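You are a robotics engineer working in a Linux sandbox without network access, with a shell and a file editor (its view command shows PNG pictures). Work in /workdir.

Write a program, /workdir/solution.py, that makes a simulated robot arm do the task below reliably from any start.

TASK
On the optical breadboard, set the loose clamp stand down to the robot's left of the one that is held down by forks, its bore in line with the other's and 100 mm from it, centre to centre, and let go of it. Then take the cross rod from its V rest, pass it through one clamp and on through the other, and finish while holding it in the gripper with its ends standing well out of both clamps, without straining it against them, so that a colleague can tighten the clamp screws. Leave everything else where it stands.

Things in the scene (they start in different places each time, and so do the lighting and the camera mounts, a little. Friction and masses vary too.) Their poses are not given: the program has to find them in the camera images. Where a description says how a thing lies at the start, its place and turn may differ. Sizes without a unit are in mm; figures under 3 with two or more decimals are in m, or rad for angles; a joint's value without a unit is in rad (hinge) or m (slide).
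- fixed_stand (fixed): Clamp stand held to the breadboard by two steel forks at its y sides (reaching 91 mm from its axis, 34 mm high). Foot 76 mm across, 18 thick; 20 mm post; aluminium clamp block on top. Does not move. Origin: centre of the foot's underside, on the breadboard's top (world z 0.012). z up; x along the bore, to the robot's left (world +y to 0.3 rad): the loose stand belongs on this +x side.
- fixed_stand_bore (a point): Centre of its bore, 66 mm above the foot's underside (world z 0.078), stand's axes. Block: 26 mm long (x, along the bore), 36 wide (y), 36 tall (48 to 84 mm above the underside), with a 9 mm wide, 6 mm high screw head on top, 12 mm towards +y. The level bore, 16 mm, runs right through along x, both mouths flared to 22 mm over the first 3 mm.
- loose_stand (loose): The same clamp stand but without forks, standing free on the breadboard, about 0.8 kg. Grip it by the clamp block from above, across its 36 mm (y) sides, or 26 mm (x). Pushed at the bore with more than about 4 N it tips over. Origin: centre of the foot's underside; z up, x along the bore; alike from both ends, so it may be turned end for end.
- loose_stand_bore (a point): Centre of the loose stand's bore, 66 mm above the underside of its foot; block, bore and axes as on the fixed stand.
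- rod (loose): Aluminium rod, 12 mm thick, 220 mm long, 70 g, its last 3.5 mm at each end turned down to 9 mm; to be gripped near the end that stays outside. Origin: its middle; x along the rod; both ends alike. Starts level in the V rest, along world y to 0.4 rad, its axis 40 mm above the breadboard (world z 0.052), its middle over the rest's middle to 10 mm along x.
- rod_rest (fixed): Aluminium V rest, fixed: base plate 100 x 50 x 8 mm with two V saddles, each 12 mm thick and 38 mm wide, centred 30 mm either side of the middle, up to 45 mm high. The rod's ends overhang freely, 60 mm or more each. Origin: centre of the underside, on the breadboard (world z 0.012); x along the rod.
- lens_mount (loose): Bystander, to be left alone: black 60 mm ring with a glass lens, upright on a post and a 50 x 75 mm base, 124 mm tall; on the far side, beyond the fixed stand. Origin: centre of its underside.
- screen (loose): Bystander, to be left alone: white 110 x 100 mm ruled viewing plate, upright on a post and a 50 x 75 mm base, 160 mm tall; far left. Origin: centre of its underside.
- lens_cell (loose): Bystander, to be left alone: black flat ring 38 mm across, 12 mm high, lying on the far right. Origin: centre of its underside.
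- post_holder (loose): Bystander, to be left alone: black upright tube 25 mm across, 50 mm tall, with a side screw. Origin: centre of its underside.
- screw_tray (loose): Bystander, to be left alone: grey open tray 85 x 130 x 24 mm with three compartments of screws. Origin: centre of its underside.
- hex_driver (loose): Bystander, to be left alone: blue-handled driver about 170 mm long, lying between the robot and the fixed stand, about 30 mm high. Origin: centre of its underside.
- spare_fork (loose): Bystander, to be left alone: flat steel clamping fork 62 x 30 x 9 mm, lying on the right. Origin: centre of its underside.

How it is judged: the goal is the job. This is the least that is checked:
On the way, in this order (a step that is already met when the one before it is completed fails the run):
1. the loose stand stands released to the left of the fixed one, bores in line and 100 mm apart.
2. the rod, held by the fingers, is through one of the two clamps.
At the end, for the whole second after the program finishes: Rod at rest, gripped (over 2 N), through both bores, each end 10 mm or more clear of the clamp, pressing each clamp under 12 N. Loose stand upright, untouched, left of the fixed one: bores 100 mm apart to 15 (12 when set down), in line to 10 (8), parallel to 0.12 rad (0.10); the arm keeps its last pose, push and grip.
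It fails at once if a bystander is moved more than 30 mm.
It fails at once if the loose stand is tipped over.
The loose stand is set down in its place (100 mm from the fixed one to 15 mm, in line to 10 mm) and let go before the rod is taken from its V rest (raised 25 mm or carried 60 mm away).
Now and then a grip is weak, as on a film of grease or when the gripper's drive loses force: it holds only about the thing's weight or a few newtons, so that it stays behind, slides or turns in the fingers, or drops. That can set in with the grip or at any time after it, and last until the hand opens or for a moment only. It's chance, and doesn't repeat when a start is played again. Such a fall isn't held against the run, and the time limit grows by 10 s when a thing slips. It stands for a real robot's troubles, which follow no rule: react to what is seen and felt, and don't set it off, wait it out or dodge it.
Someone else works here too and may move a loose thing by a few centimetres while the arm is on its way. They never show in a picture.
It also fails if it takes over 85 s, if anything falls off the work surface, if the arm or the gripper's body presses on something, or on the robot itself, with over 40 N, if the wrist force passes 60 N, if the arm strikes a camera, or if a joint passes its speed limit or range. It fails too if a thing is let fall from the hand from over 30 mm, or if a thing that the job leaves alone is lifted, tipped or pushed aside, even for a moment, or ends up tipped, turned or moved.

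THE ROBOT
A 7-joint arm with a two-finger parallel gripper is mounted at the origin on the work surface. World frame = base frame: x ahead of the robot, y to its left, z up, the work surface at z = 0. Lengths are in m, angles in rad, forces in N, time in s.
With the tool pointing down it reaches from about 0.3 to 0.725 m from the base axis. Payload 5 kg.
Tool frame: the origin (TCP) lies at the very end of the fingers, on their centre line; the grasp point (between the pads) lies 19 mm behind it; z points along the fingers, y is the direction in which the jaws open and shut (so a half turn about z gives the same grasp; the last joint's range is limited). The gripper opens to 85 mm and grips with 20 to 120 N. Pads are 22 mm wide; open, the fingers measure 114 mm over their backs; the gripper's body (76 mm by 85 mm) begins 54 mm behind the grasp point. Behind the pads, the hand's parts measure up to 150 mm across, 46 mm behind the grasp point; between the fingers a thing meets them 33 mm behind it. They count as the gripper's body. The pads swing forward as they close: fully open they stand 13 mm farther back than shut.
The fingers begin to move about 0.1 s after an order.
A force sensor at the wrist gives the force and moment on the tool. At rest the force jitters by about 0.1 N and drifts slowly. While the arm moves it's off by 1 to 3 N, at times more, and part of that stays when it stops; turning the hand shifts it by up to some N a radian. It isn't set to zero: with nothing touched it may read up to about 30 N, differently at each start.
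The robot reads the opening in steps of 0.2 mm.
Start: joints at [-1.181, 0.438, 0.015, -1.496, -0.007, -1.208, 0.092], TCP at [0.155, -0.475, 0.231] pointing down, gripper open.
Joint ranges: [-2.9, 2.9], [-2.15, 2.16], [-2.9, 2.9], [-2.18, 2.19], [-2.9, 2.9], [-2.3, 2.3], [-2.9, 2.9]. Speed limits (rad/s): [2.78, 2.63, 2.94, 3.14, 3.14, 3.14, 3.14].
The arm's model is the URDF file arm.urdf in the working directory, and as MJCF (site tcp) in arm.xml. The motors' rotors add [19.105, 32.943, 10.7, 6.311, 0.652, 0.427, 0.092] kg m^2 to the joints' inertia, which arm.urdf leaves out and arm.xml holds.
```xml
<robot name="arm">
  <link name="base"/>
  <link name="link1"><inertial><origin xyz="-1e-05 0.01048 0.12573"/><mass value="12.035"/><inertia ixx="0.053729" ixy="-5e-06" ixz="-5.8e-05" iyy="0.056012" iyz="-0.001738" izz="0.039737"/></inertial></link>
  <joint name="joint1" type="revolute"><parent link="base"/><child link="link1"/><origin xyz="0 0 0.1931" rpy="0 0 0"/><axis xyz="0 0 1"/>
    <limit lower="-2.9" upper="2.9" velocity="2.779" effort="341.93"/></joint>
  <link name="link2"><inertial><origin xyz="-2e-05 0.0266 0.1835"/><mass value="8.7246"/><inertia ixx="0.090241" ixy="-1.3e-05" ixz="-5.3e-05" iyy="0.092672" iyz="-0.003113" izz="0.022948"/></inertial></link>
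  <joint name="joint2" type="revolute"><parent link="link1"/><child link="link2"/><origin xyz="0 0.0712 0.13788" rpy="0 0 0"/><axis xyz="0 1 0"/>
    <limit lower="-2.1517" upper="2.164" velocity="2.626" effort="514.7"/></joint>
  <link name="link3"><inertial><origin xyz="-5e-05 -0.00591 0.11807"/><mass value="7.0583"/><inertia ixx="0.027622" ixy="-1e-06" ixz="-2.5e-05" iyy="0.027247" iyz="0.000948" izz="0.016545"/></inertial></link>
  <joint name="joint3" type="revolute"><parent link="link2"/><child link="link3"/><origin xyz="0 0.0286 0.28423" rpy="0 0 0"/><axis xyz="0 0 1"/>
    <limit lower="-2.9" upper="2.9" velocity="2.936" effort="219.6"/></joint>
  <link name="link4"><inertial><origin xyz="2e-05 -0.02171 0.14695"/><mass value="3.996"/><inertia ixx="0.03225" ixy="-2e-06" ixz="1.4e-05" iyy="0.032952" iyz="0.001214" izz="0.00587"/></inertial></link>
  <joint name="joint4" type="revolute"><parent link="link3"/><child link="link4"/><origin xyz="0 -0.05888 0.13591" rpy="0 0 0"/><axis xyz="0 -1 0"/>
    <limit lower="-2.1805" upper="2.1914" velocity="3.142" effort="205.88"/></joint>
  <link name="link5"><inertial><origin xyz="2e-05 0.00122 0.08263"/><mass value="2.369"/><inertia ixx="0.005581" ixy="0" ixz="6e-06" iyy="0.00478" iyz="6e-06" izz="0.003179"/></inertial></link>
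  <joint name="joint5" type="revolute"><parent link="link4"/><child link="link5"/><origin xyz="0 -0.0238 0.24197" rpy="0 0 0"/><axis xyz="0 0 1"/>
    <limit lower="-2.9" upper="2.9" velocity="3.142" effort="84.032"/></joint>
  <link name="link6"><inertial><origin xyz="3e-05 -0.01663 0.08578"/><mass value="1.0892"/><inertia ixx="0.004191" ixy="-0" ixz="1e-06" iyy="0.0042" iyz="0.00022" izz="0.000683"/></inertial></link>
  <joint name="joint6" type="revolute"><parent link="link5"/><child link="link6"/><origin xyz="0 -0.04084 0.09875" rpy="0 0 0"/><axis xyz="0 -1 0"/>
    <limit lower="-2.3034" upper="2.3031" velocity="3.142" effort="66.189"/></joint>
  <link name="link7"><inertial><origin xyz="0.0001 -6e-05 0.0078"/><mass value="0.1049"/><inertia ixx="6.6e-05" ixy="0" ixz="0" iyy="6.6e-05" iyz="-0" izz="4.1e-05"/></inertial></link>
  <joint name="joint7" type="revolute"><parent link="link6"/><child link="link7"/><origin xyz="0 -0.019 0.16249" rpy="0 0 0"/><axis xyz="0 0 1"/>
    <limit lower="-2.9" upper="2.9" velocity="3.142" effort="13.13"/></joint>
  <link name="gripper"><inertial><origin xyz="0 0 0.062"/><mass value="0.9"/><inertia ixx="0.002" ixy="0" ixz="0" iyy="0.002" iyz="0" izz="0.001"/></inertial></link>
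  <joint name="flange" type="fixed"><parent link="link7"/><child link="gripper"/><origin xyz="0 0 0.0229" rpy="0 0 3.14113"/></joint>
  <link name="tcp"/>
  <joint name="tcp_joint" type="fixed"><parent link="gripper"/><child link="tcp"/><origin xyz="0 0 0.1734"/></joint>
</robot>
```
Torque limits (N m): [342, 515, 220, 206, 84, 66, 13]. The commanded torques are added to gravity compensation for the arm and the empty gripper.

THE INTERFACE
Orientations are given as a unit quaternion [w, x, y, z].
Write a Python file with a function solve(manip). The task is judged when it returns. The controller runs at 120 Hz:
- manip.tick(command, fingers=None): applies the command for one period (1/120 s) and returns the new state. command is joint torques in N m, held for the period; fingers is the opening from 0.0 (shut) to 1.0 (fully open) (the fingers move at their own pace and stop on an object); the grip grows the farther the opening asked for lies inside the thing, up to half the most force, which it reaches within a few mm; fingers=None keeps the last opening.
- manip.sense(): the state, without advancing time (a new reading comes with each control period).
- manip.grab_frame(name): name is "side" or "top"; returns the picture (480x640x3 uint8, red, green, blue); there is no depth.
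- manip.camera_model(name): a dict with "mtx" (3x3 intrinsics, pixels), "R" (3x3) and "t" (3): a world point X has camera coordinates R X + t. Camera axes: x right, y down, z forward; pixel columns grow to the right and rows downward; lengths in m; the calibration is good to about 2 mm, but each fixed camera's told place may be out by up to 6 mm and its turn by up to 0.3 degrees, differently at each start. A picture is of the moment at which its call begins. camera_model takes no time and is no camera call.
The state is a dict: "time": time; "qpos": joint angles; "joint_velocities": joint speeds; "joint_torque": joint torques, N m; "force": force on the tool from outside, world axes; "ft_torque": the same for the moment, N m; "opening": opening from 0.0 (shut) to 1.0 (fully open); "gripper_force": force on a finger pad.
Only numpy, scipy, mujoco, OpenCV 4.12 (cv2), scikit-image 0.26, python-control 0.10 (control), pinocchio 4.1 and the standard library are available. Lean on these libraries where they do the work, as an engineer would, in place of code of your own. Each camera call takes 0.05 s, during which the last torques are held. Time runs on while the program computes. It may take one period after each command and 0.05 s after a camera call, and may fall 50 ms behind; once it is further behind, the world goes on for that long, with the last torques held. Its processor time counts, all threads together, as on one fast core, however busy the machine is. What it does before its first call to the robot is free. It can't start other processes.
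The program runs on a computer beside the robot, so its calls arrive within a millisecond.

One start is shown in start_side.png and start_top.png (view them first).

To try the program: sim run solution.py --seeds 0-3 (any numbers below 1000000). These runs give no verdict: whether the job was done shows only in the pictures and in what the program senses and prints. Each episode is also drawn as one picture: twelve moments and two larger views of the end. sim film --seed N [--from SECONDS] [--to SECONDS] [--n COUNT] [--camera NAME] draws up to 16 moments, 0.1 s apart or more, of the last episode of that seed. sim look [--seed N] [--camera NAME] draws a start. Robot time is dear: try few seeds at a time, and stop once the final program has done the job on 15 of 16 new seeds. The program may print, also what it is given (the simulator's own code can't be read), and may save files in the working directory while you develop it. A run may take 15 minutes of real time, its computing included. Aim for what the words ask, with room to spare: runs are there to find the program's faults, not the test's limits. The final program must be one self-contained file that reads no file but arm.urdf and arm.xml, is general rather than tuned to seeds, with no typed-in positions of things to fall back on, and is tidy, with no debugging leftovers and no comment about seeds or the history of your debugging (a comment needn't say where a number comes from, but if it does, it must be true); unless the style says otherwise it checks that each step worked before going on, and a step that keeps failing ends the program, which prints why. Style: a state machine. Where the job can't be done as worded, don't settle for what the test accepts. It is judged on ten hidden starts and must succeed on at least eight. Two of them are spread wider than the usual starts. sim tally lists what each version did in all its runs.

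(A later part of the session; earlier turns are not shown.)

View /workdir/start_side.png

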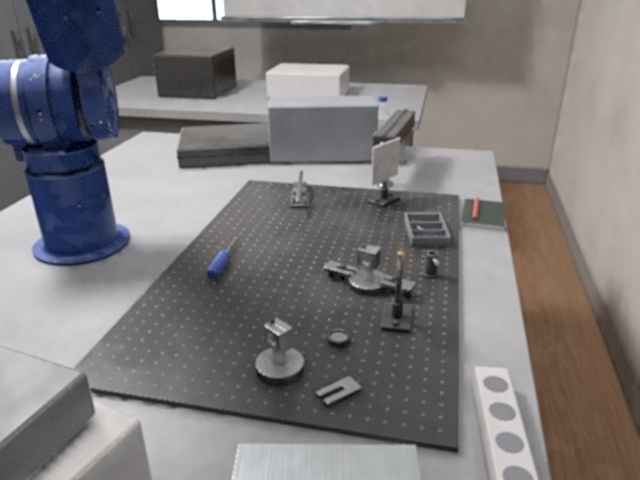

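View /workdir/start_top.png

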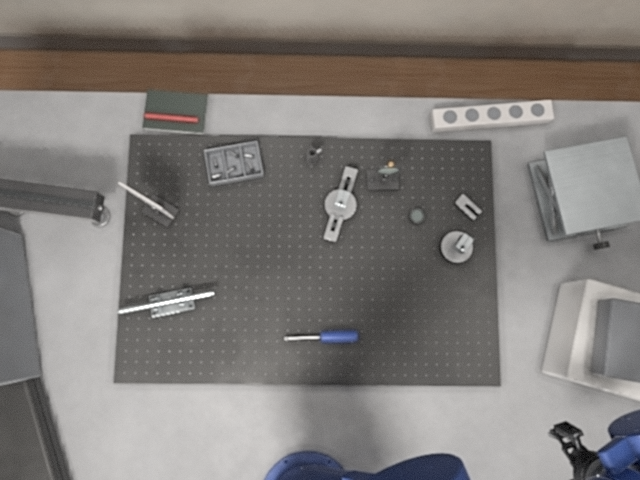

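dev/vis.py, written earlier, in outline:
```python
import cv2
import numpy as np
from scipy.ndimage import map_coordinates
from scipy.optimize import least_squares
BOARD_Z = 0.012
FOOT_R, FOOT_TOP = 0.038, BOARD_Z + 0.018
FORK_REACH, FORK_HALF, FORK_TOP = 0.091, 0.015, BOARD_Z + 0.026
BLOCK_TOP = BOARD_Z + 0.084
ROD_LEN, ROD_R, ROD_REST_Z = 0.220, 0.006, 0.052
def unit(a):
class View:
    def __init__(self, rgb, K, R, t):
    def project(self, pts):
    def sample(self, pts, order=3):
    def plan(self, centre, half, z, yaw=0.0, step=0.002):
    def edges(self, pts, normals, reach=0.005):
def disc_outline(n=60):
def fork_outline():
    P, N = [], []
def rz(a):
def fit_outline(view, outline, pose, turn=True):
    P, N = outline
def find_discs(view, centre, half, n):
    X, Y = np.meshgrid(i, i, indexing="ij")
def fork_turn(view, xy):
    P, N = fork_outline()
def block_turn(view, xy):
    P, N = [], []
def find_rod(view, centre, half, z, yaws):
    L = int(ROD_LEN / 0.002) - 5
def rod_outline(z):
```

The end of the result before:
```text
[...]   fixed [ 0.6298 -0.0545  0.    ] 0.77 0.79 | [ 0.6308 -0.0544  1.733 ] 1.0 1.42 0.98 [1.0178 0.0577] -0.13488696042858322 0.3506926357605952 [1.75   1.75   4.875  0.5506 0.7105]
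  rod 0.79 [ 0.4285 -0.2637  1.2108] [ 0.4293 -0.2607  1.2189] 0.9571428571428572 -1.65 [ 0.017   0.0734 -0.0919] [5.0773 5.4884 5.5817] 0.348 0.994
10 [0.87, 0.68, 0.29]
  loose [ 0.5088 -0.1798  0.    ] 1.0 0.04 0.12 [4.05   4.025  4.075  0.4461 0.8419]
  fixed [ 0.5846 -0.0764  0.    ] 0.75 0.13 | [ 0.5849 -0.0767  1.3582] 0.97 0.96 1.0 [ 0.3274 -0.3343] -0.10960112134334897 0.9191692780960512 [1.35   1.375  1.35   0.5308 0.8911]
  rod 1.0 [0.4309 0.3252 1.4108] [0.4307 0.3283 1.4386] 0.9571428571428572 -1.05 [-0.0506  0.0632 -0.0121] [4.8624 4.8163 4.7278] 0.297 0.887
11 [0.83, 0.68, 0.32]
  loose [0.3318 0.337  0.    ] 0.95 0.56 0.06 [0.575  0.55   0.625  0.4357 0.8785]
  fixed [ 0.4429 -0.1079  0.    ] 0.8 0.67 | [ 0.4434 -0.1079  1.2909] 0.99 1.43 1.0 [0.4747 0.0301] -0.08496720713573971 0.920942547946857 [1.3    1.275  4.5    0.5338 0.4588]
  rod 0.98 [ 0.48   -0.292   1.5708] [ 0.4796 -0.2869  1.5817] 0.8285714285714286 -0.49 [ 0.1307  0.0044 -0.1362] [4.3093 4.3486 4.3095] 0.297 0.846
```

```bash
cd /workdir; cat > dev/t1.py <<'E'
import sys; sys.path.insert(0,'/workdir/dev')
import numpy as np, mujoco, cv2, pickle
from scipy.spatial.transform import Rotation as Rot
from vis import *
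DT=1/120
def down(yaw): return rz(yaw)@np.diag([1.,-1,-1])
class Arm:
    def __init__(s,manip):
        s.manip=manip
        s.m=mujoco.MjModel.from_xml_path('arm.xml'); s.m.opt.gravity[:]=0
        s.d=mujoco.MjData(s.m)
        s.s=manip.sense(); s.q=s.s['qpos'].copy(); s.qd=np.zeros(7); s.I=np.zeros(7)
        s.p,s.R,_=s.fk(s.q); s.log=[]; s.tag=''; s.fing=1.0
    def fk(s,q):
        s.d.qpos[:]=q; mujoco.mj_kinematics(s.m,s.d); mujoco.mj_comPos(s.m,s.d)
        J=np.zeros((6,7)); mujoco.mj_jacSite(s.m,s.d,J[:3],J[3:],0)
        return s.d.site_xpos[0].copy(),s.d.site_xmat[0].reshape(3,3).copy(),J
    def ik(s,p,R,q):
        q=q.copy()
        for _ in range(2):
            pc,Rc,J=s.fk(q)
            e=np.r_[p-pc,Rot.from_matrix(R@Rc.T).as_rotvec()]
            J=np.delete(J,2,1)
            q[[0,1,3,4,5,6]]+=np.linalg.solve(J.T@J+1e-6*np.eye(6),J.T@e)
        return q
    def step(s,p,R):
        q=s.ik(p,R,s.q); qd=(q-s.q)/DT; qdd=(qd-s.qd)/DT
        e=s.q-s.s['qpos']; ed=0.5*(qd+s.qd)-s.s['joint_velocities']
        s.d.qpos[:]=s.s['qpos']; s.d.qvel[:]=qd
        w=30.
        s.I+=e*DT*w**3*0.15
        mujoco.mj_forward(s.m,s.d)
        a=qdd+w*w*e+1.8*w*ed+s.I
        tau=np.zeros(7); mujoco.mj_mulM(s.m,s.d,tau,a); tau+=s.d.qfrc_bias
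        s.q,s.qd,s.p,s.R=q,qd,p,R
        s.s=s.manip.tick(tau,s.fing)
        pc,Rc,_=s.fk(s.s['qpos'])
        s.log.append(dict(s.s,tau=tau,qr=q,qdr=qd,qdd=qdd,pr=p,pc=pc,Rc=Rc,tag=s.tag,fing=s.fing))
    def move(s,p,R,T):
        p0,R0=s.p,s.R; rv=Rot.from_matrix(R@R0.T).as_rotvec(); n=int(T/DT)
        for i in range(1,n+1):
            u=i/n;u=u**3*(10-15*u+6*u*u)
            s.step(p0+u*(np.array(p)-p0),Rot.from_rotvec(u*rv).as_matrix()@R0)
    def hold(s,T):
        for _ in range(int(T/DT)): s.step(s.p,s.R)
    def centre(s,width):
        s.hold(0.3)
        f0=np.mean([l['force'] for l in s.log[-12:]],0); v=0;ax=s.R[:,1]
        for i in range(300):
            s.fing=max(s.fing-0.025/0.085*DT,(width-0.002)/0.085)
            f=(s.s['force']-f0)@ax
            v+=0.3*(0.0015*f-v)
            s.step(s.p+v*DT*ax,s.R)
        print('centre',s.log[-1]['pc'],s.s['opening']*85,s.s['gripper_force'],s.s['force']-f0)
def solve(manip):
    c=manip.camera_model('top')
    v=View(np.mean([manip.grab_frame('top') for _ in range(2)],0),*[np.array(c[k]) for k in('mtx','R','t')])
    for xy,sc in find_discs(v,(0.5,0),(0.32,0.56),2):
        yaw,fs=fork_turn(v,xy)
        if fs>0.5: F=fit_outline(v,fork_outline(),[*xy,yaw])[0]
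    a=Arm(manip); print(F,a.R)
    y0=np.arctan2(a.R[1,0],a.R[0,0]); 
    def near(y): return y+np.pi*np.round((y0+1.0-y)/np.pi)
    try:
        a.tag='go'; a.move([0.45,-0.25,0.25],down(y0+0.5),1.5)
        y1=near(F[2]+np.pi/2)
        a.fing=0.75
        a.move([F[0],F[1],0.13],down(y1),1.5); a.tag='h';a.hold(0.4)
        a.tag='down';a.move([F[0],F[1],0.064],down(y1),0.8)
        a.tag='c1';a.centre(0.026)
        a.fing=0.7;a.tag='open';a.hold(0.6)
        a.tag='up';a.move(a.p+[0,0,0.05],a.R,0.6)
        y2=near(F[2]); a.move(a.p,down(y2),1.3);a.move(a.p-[0,0,0.05],a.R,0.7)
        a.tag='c2';a.centre(0.036)
        a.tag='hard';a.fing=0.3;a.hold(0.6)
        a.fing=0.7;a.tag='open';a.hold(0.6)
        a.tag='up';a.move(a.p+[0,0,0.06],a.R,0.6)
        a.tag='slow';a.move(a.p+[0,-0.1,0],a.R,2.5);a.hold(0.4)
        fr=[manip.grab_frame(n) for n in('top','side')]
        cv2.imwrite('data/t1.png',np.hstack(fr)[...,::-1])
    finally:
        pickle.dump(a.log,open('data/t1.pkl','wb'))
E
time sim run dev/t1.py --seeds 0; ls pics; python -c "import matplotlib; print(matplotlib.__version__)"
```

```text
seed 0: ran (19.41 s, 0.21 s of it while the program computed)
  peaks (forces smoothed over 0.04 s; joint_speed as a share of its limit): {'wrist_N': 33.66, 'joint_speed': 0.72}
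  printed:
    [ 0.55641189 -0.08705774  1.27791748] [[ 3.09733636e-01 -9.50823282e-01 -4.00921170e-04]
     [-9.50822463e-01 -3.09733895e-01  1.24794237e-03]
     [-1.31075153e-03 -5.32487229e-06 -9.99999141e-01]]
    centre [ 0.55582065 -0.08933833  0.06398883] 25.161592505854795 58.06599364003887 [ 8.28730521 -1.01460559 11.51403794]
    centre [ 0.55161108 -0.08844206  0.06381802] 35.06896955503513 58.92528110649437 [  0.26986584  -2.36295872 -30.36804323]
seed 0 drawn, picture: /workdir/pics/film_13_0.png
1 run
film_13_0.png
3.11.2

real	1m4.739s
user	0m0.068s
sys	0m0.033s
```

```bash
cd /workdir; cat > dev/plot.py <<'E'
import pickle,sys,numpy as np,matplotlib; matplotlib.use('Agg')
import matplotlib.pyplot as plt
L=pickle.load(open(sys.argv[1],'rb'))
if len(sys.argv)>2: L=[l for l in L if float(sys.argv[2])<=l['time']<=float(sys.argv[3])]
g=lambda k:np.array([l[k] for l in L]); t=g('time')
f,ax=plt.subplots(8,1,figsize=(18,18),sharex=True)
ax[0].plot(t,g('pc'));ax[1].plot(t,(g('pc')-g('pr'))*1e3);ax[2].plot(t,(g('qpos')-g('qr'))*1e3)
ax[3].plot(t,g('force')-g('force')[0]);ax[4].plot(t,g('ft_torque')-g('ft_torque')[0]);ax[5].plot(t,g('opening')*85,t,g('fing')*85,t,g('gripper_force'))
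ax[6].plot(t,g('tau'));ax[7].plot(t,g('joint_velocities'))
for a,n in zip(ax,'pos perr qerr force torque grip tau qd'.split()): a.set_ylabel(n);a.grid()
ax[2].legend(list('1234567'));ax[3].legend(list('xyz'))
last=None
for l in L:
    if l['tag']!=last: last=l['tag'];ax[0].text(l['time'],0,last,rotation=90)
plt.tight_layout();plt.savefig('/tmp/p.png',dpi=90)
E
python dev/plot.py data/t1.pkl
```

View /tmp/p.png

View /workdir/pics/film_13_0.png

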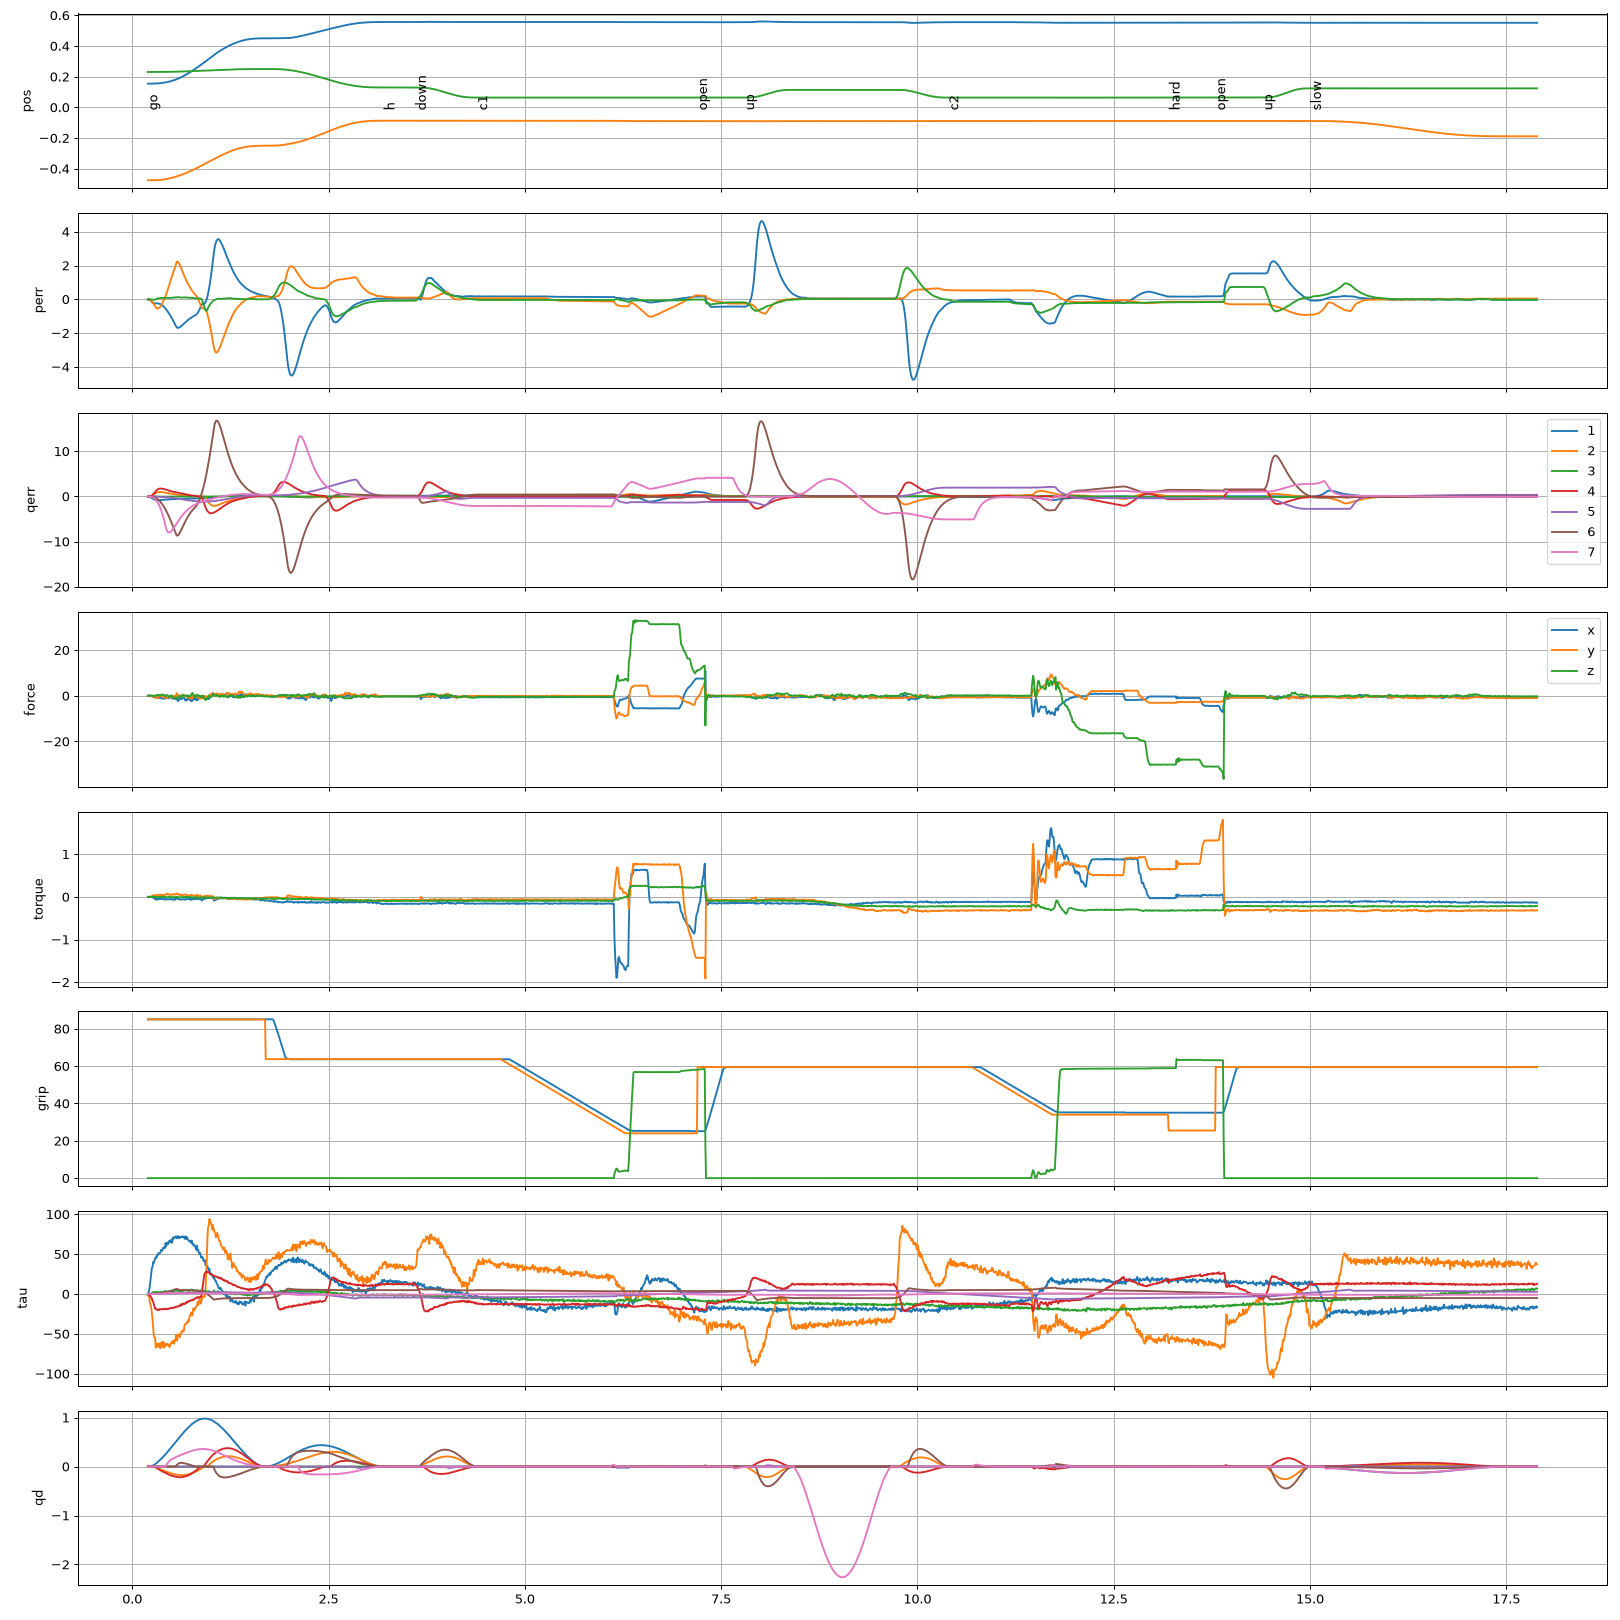

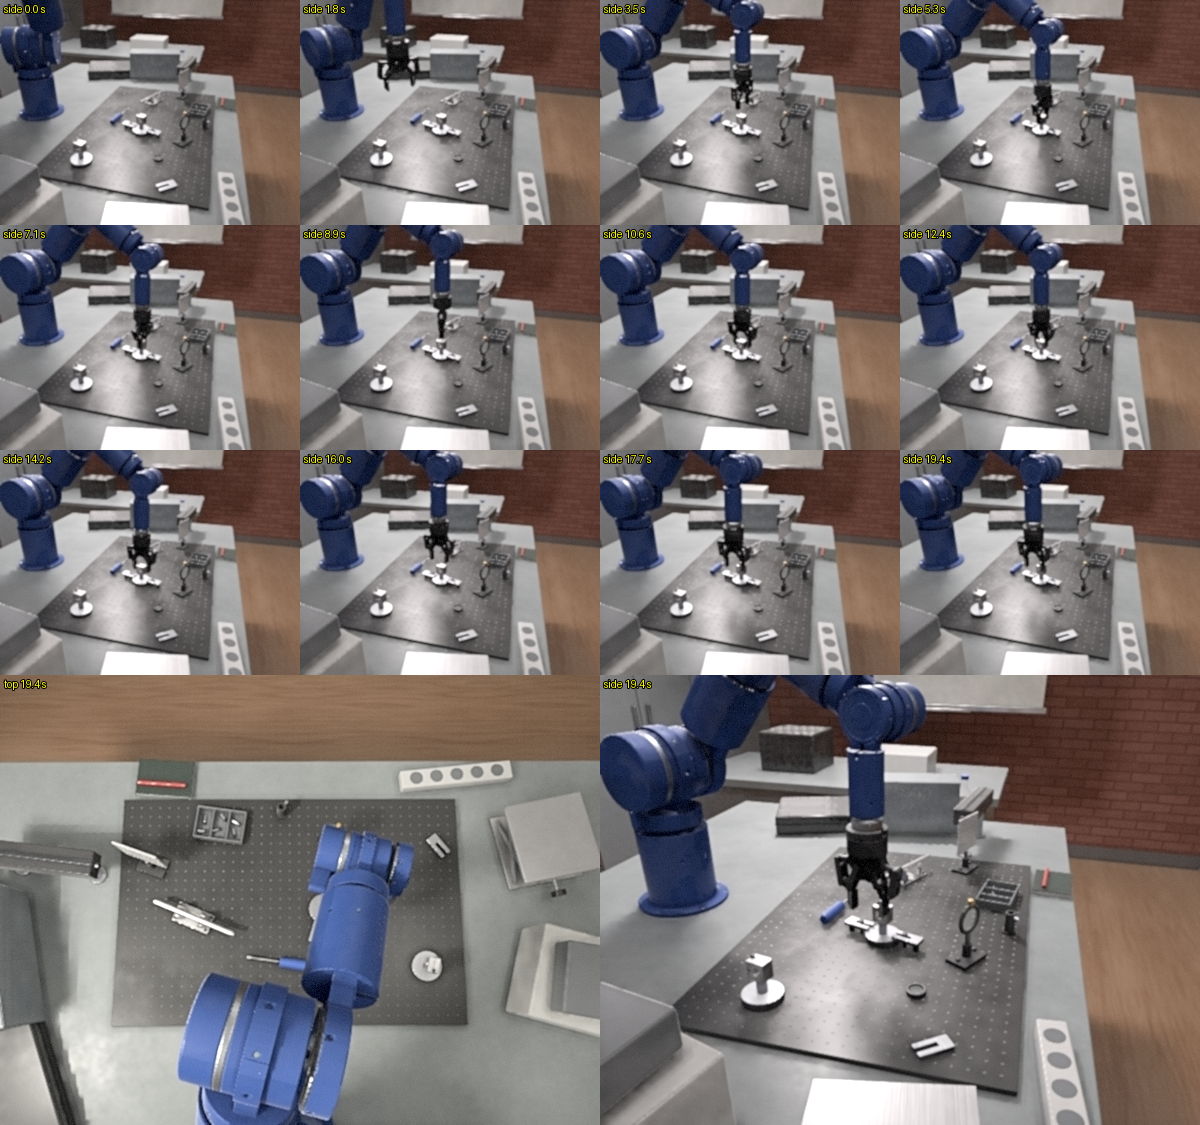

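```bash
cd /workdir; cat > dev/fric.py <<'E'
import pickle,sys,numpy as np,mujoco,matplotlib; matplotlib.use('Agg')
import matplotlib.pyplot as plt
L=pickle.load(open(sys.argv[1],'rb'))
g=lambda k:np.array([l[k] for l in L]); t=g('time');q=g('qpos');v=g('joint_velocities');tau=g('tau');jt=g('joint_torque')
m=mujoco.MjModel.from_xml_path('arm.xml');d=mujoco.MjData(m)
dt=1/120
F=[];V=[];G=[]
for k in range(2,len(L)-2):
    a=(q[k+1]-2*q[k]+q[k-1])/dt**2; vv=(q[k+1]-q[k-1])/2/dt
    d.qpos[:]=q[k];d.qvel[:]=0;mujoco.mj_forward(m,d);gr=d.qfrc_bias.copy()
    d.qvel[:]=vv;mujoco.mj_forward(m,d);Ma=np.zeros(7);mujoco.mj_mulM(m,d,Ma,a)
    F.append((tau[k]+tau[k+1])/2-Ma-(d.qfrc_bias-gr));V.append(vv);G.append(gr)
F=np.array(F);V=np.array(V);G=np.array(G)
f,ax=plt.subplots(4,4,figsize=(20,16));ax=ax.ravel()
for j in range(7):
    ax[j].plot(V[:,j],F[:,j],'.-',ms=2,lw=.3);ax[j].grid()
    ax[j+8].plot(t[2:-2],F[:,j],t[2:-2],jt[2:-2,j]-G[:,j],t[2:-2],tau[2:-2,j],lw=.5)
    s=abs(V[:,j])>0.02
    if s.sum()>10: print(j,np.linalg.lstsq(np.c_[np.sign(V[s,j]),V[s,j],np.ones(s.sum())],F[s,j],rcond=None)[0], G[:,j].min(),G[:,j].max())
print(np.unique(np.round(np.diff(t),4)))
print('vel lag', [np.std(v[2:-2,6]-((1-w)*(q[3:-1,6]-q[2:-2,6])+w*(q[2:-2,6]-q[1:-3,6]))/dt) for w in (0,.5,1,1.5,2)])
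print('qnoise',np.std(np.diff(q[550:700],axis=0),0))
plt.tight_layout();plt.savefig('/tmp/p.png',dpi=80)
E
python dev/fric.py data/t1.pkl; cp /tmp/p.png /tmp/a.png; python dev/plot.py data/t1.pkl 14 18
```

View /tmp/a.png

View /tmp/p.png

```text
0 [17.93477521 22.11539152  0.11802218] 0.0 0.0
1 [ 3.89572537e+01  3.74814779e+01 -2.86885896e-02] -70.5113635444981 -47.198783009306595
3 [12.17789246  8.82713405  0.17804711] 15.874051399498704 19.435217691463873
4 [  5.90958985 -60.53843696  -0.10921597] -1.1245668604525083 -0.9166552198343563
5 [5.25656545 0.30272222 0.12491899] -0.047670071721873875 0.04928754467196672
6 [ 8.47801327e-01  3.76339059e-01 -7.75155895e-04] -7.638210023667644e-07 1.6066951140873004e-06
[0.0083 0.0084]
vel lag [np.float64(0.005425483846248937), np.float64(0.0028489518996088693), np.float64(0.005331018809670685), np.float64(0.009505029133792347), np.float64(0.01392458181712545)]
qnoise [7.00263101e-06 4.88756332e-06 4.88093419e-06 5.03853414e-06
 4.68677086e-06 5.12993799e-06 4.74777936e-06]
```

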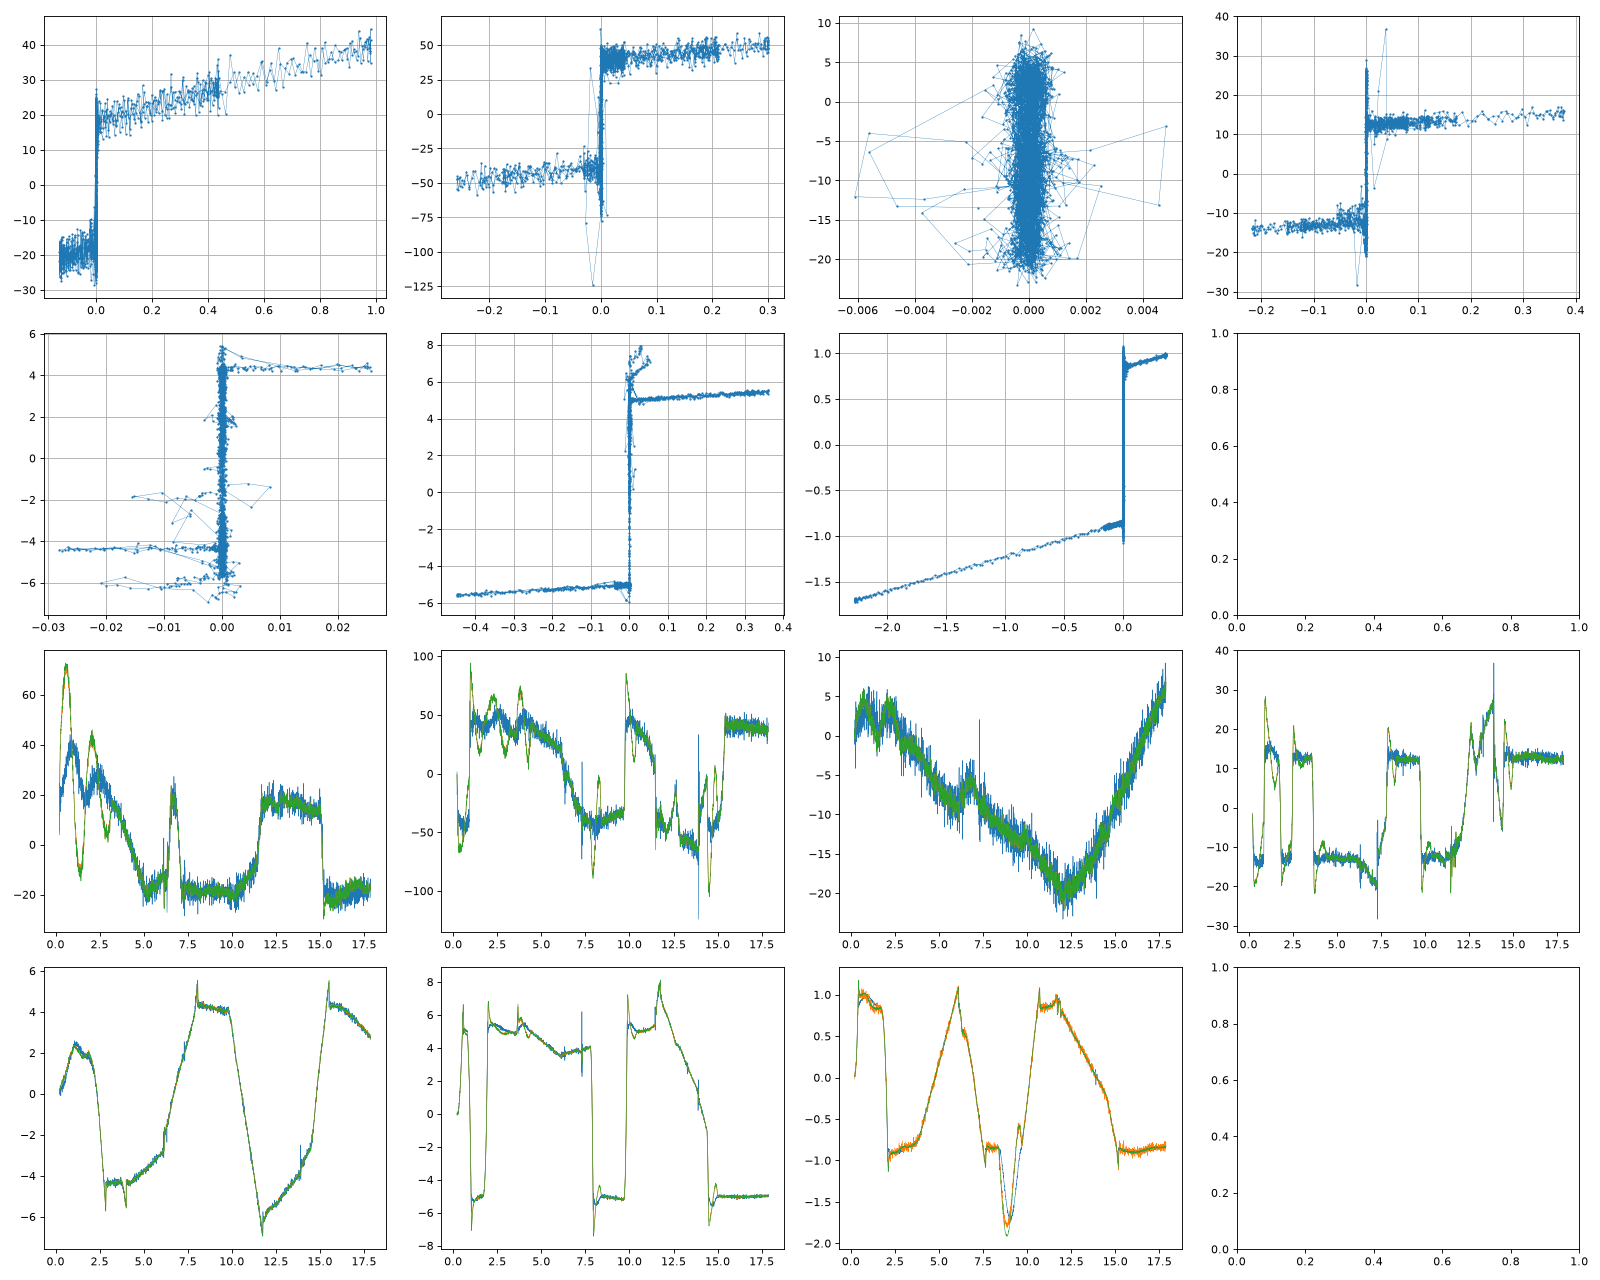

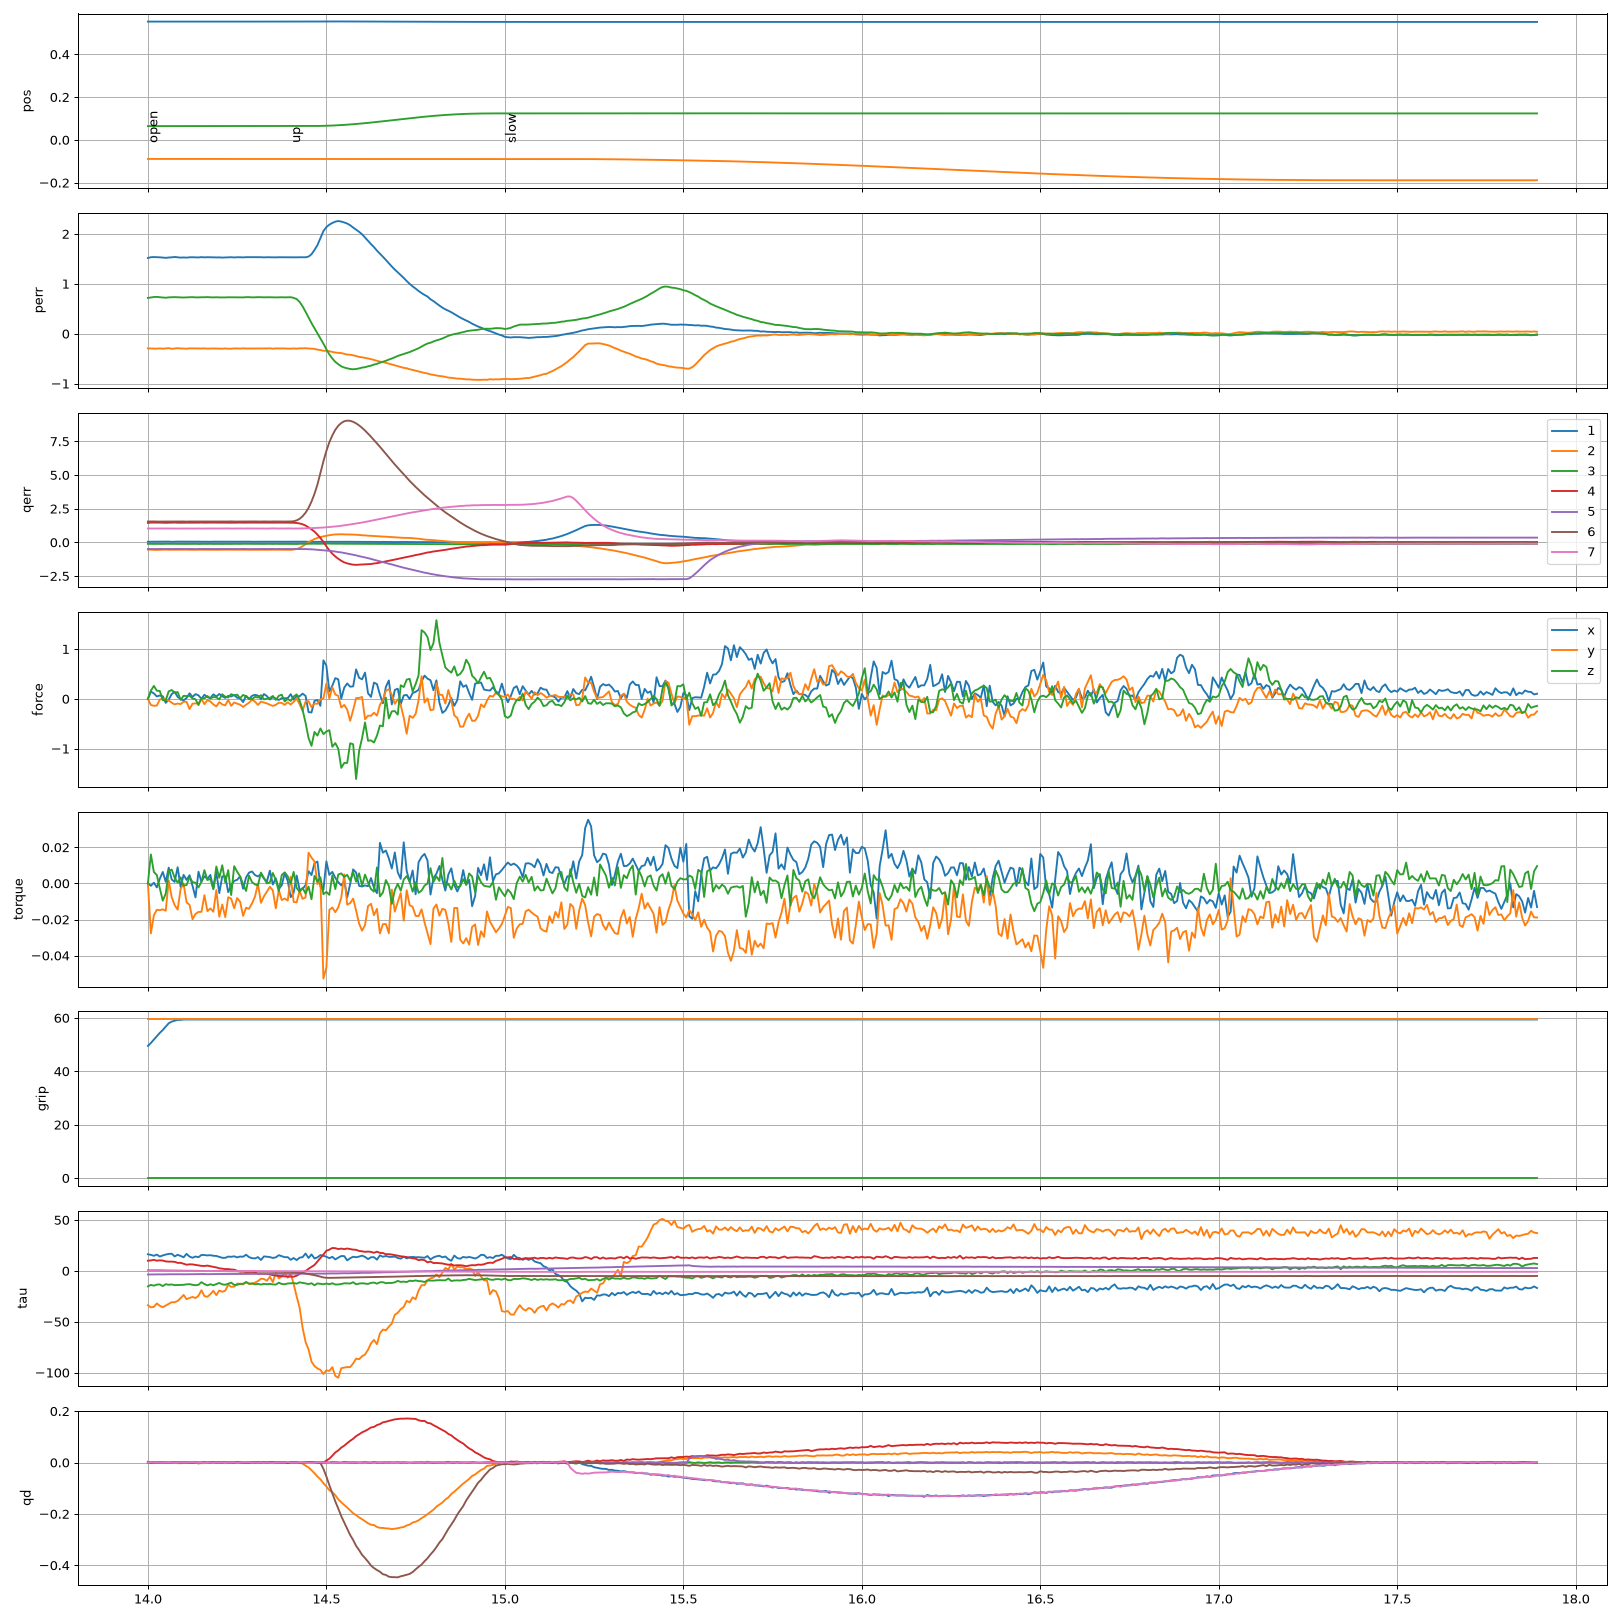

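```bash
cd /workdir; cat > dev/tune.py <<'E'
import sys; sys.path.insert(0,'/workdir/dev')
import numpy as np, mujoco
from t1 import *
FC=np.array([18,39,20,12.2,4.3,5.0,.85]);FV=np.array([22,37,15,9,1.5,1.3,.38])
class Sim:
    def __init__(s,k):
        s.m=mujoco.MjModel.from_xml_path('arm.xml');s.m.opt.gravity[:]=0;s.m.opt.timestep=DT/4;s.m.dof_damping[:]=FV*k
        s.m.dof_solimp[:,:2]=0.9999;s.m.dof_solref[:,0]=0.005
        s.d=mujoco.MjData(s.m);s.d.qpos[:]=[-1.181,0.438,0.015,-1.496,-0.007,-1.208,0.092];s.k=k;s.r=np.random.default_rng(0)
    def sense(s): return dict(time=s.d.time,qpos=s.d.qpos+s.r.normal(0,3.5e-6,7),joint_velocities=s.d.qvel+s.r.normal(0,1e-3,7))
    def tick(s,tau,f):
        s.d.qfrc_applied[:]=tau
        for _ in range(4):
            s.m.dof_frictionloss[:]=FC*s.k*(1+.25*np.exp(-(s.d.qvel/0.002)**2));mujoco.mj_step(s.m,s.d)
        return s.sense()
class A2(Arm):
    def step(s,p,R):
        w,lam,v0,kf,ki,br=s.P
        q=s.ik(p,R,s.q); qd=(q-s.q)/DT; qdd=(qd-s.qd)/DT
        v=s.s['joint_velocities']
        e=s.q-s.s['qpos']; ed=s.qd-v
        s.d.qpos[:]=s.s['qpos']; s.d.qvel[:]=qd
        mujoco.mj_forward(s.m,s.d)
        tau=np.zeros(7); mujoco.mj_mulM(s.m,s.d,tau,qdd+w*w*e+1.6*w*(ed+0.5*DT*qdd)); 
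        sg=np.tanh((qd+lam*e)/v0)
        dM=np.array([21,35,11,7,.75,.5,.093])
        s.fc=np.clip(s.fc+ki*dM*w*w*e*np.tanh(qd/0.01)*DT,.5*FC,1.5*FC)
        tau+=s.d.qfrc_bias+s.fc*sg*(kf+br*np.exp(-(v/0.004)**2))+FV*qd
        s.q,s.qd,s.p,s.R=q,qd,p,R
        s.s=s.manip.tick(tau,s.fing)
        pc,Rc,_=s.fk(s.s['qpos'])
        s.log.append(dict(e=pc+0.2*Rc[:,0]-p-0.2*R[:,0],tag=s.tag,v=s.manip.d.qvel.copy()))
def run(P,k):
    a=A2(Sim(k));a.P=P;a.fc=FC.copy()
    a.move([.45,-.25,.25],down(-.7),1.5);a.move([.55,-.09,.13],down(-1.5),1.5);a.tag='m'
    a.move([.55,-.09,.06],a.R,.8);a.move([.555,-.09,.06],a.R,.5);a.move([.55,-.09,.06],a.R,.5);a.move([.55,-.09,.12],a.R,.6);a.move([.55,-.2,.12],a.R,1.);a.move([.53,.1,.12],a.R,4.);a.hold(.2);a.tag='h';a.hold(1)
    E=lambda t:np.linalg.norm([l['e'] for l in a.log if l['tag']==t],axis=1)*1e3
    return np.round([E('').max(),E('m').max(),E('m').mean(),E('h').max(),1e3*np.abs([l['v'] for l in a.log if l['tag']=='h']).max()],2)
for P in [(45,10,.003,.95,3,0),(45,10,.003,.95,3,.2),(55,10,.002,1,3,.2),(55,20,.002,.95,3,.25),(55,10,.001,.95,3,.25),(55,5,.001,.9,3,.25),(65,10,.002,.95,3,.2)]:
    print(P,*[run(P,k) for k in (.75,1,1.3)])
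E
python dev/tune.py
```

```text
(45, 10, 0.003, 0.95, 3, 0) [0.31 0.31 0.12 0.31 0.57] [0.39 0.48 0.14 0.27 0.53] [0.85 0.6  0.22 0.6  0.45]
(45, 10, 0.003, 0.95, 3, 0.2) [0.31 0.19 0.09 0.18 0.41] [0.17 0.24 0.1  0.22 0.3 ] [0.56 0.28 0.13 0.23 0.  ]
(55, 10, 0.002, 1, 3, 0.2) [0.27 0.12 0.07 0.12 0.55] [0.11 0.15 0.07 0.14 0.29] [0.34 0.17 0.09 0.16 0.  ]
(55, 20, 0.002, 0.95, 3, 0.25) [0.21 0.09 0.04 0.06 0.49] [0.08 0.11 0.05 0.07 0.44] [0.37 0.14 0.06 0.09 0.24]
(55, 10, 0.001, 0.95, 3, 0.25) [0.22 0.11 0.04 0.06 0.03] [0.08 0.13 0.05 0.08 0.  ] [0.37 0.14 0.05 0.07 0.  ]
(55, 5, 0.001, 0.9, 3, 0.25) [0.17 0.14 0.06 0.1  0.  ] [0.11 0.17 0.07 0.14 0.  ] [0.42 0.18 0.08 0.14 0.  ]
(65, 10, 0.002, 0.95, 3, 0.2) [0.17 0.11 0.06 0.11 0.69] [0.1  0.12 0.06 0.12 0.49] [0.29 0.15 0.08 0.15 0.19]
```

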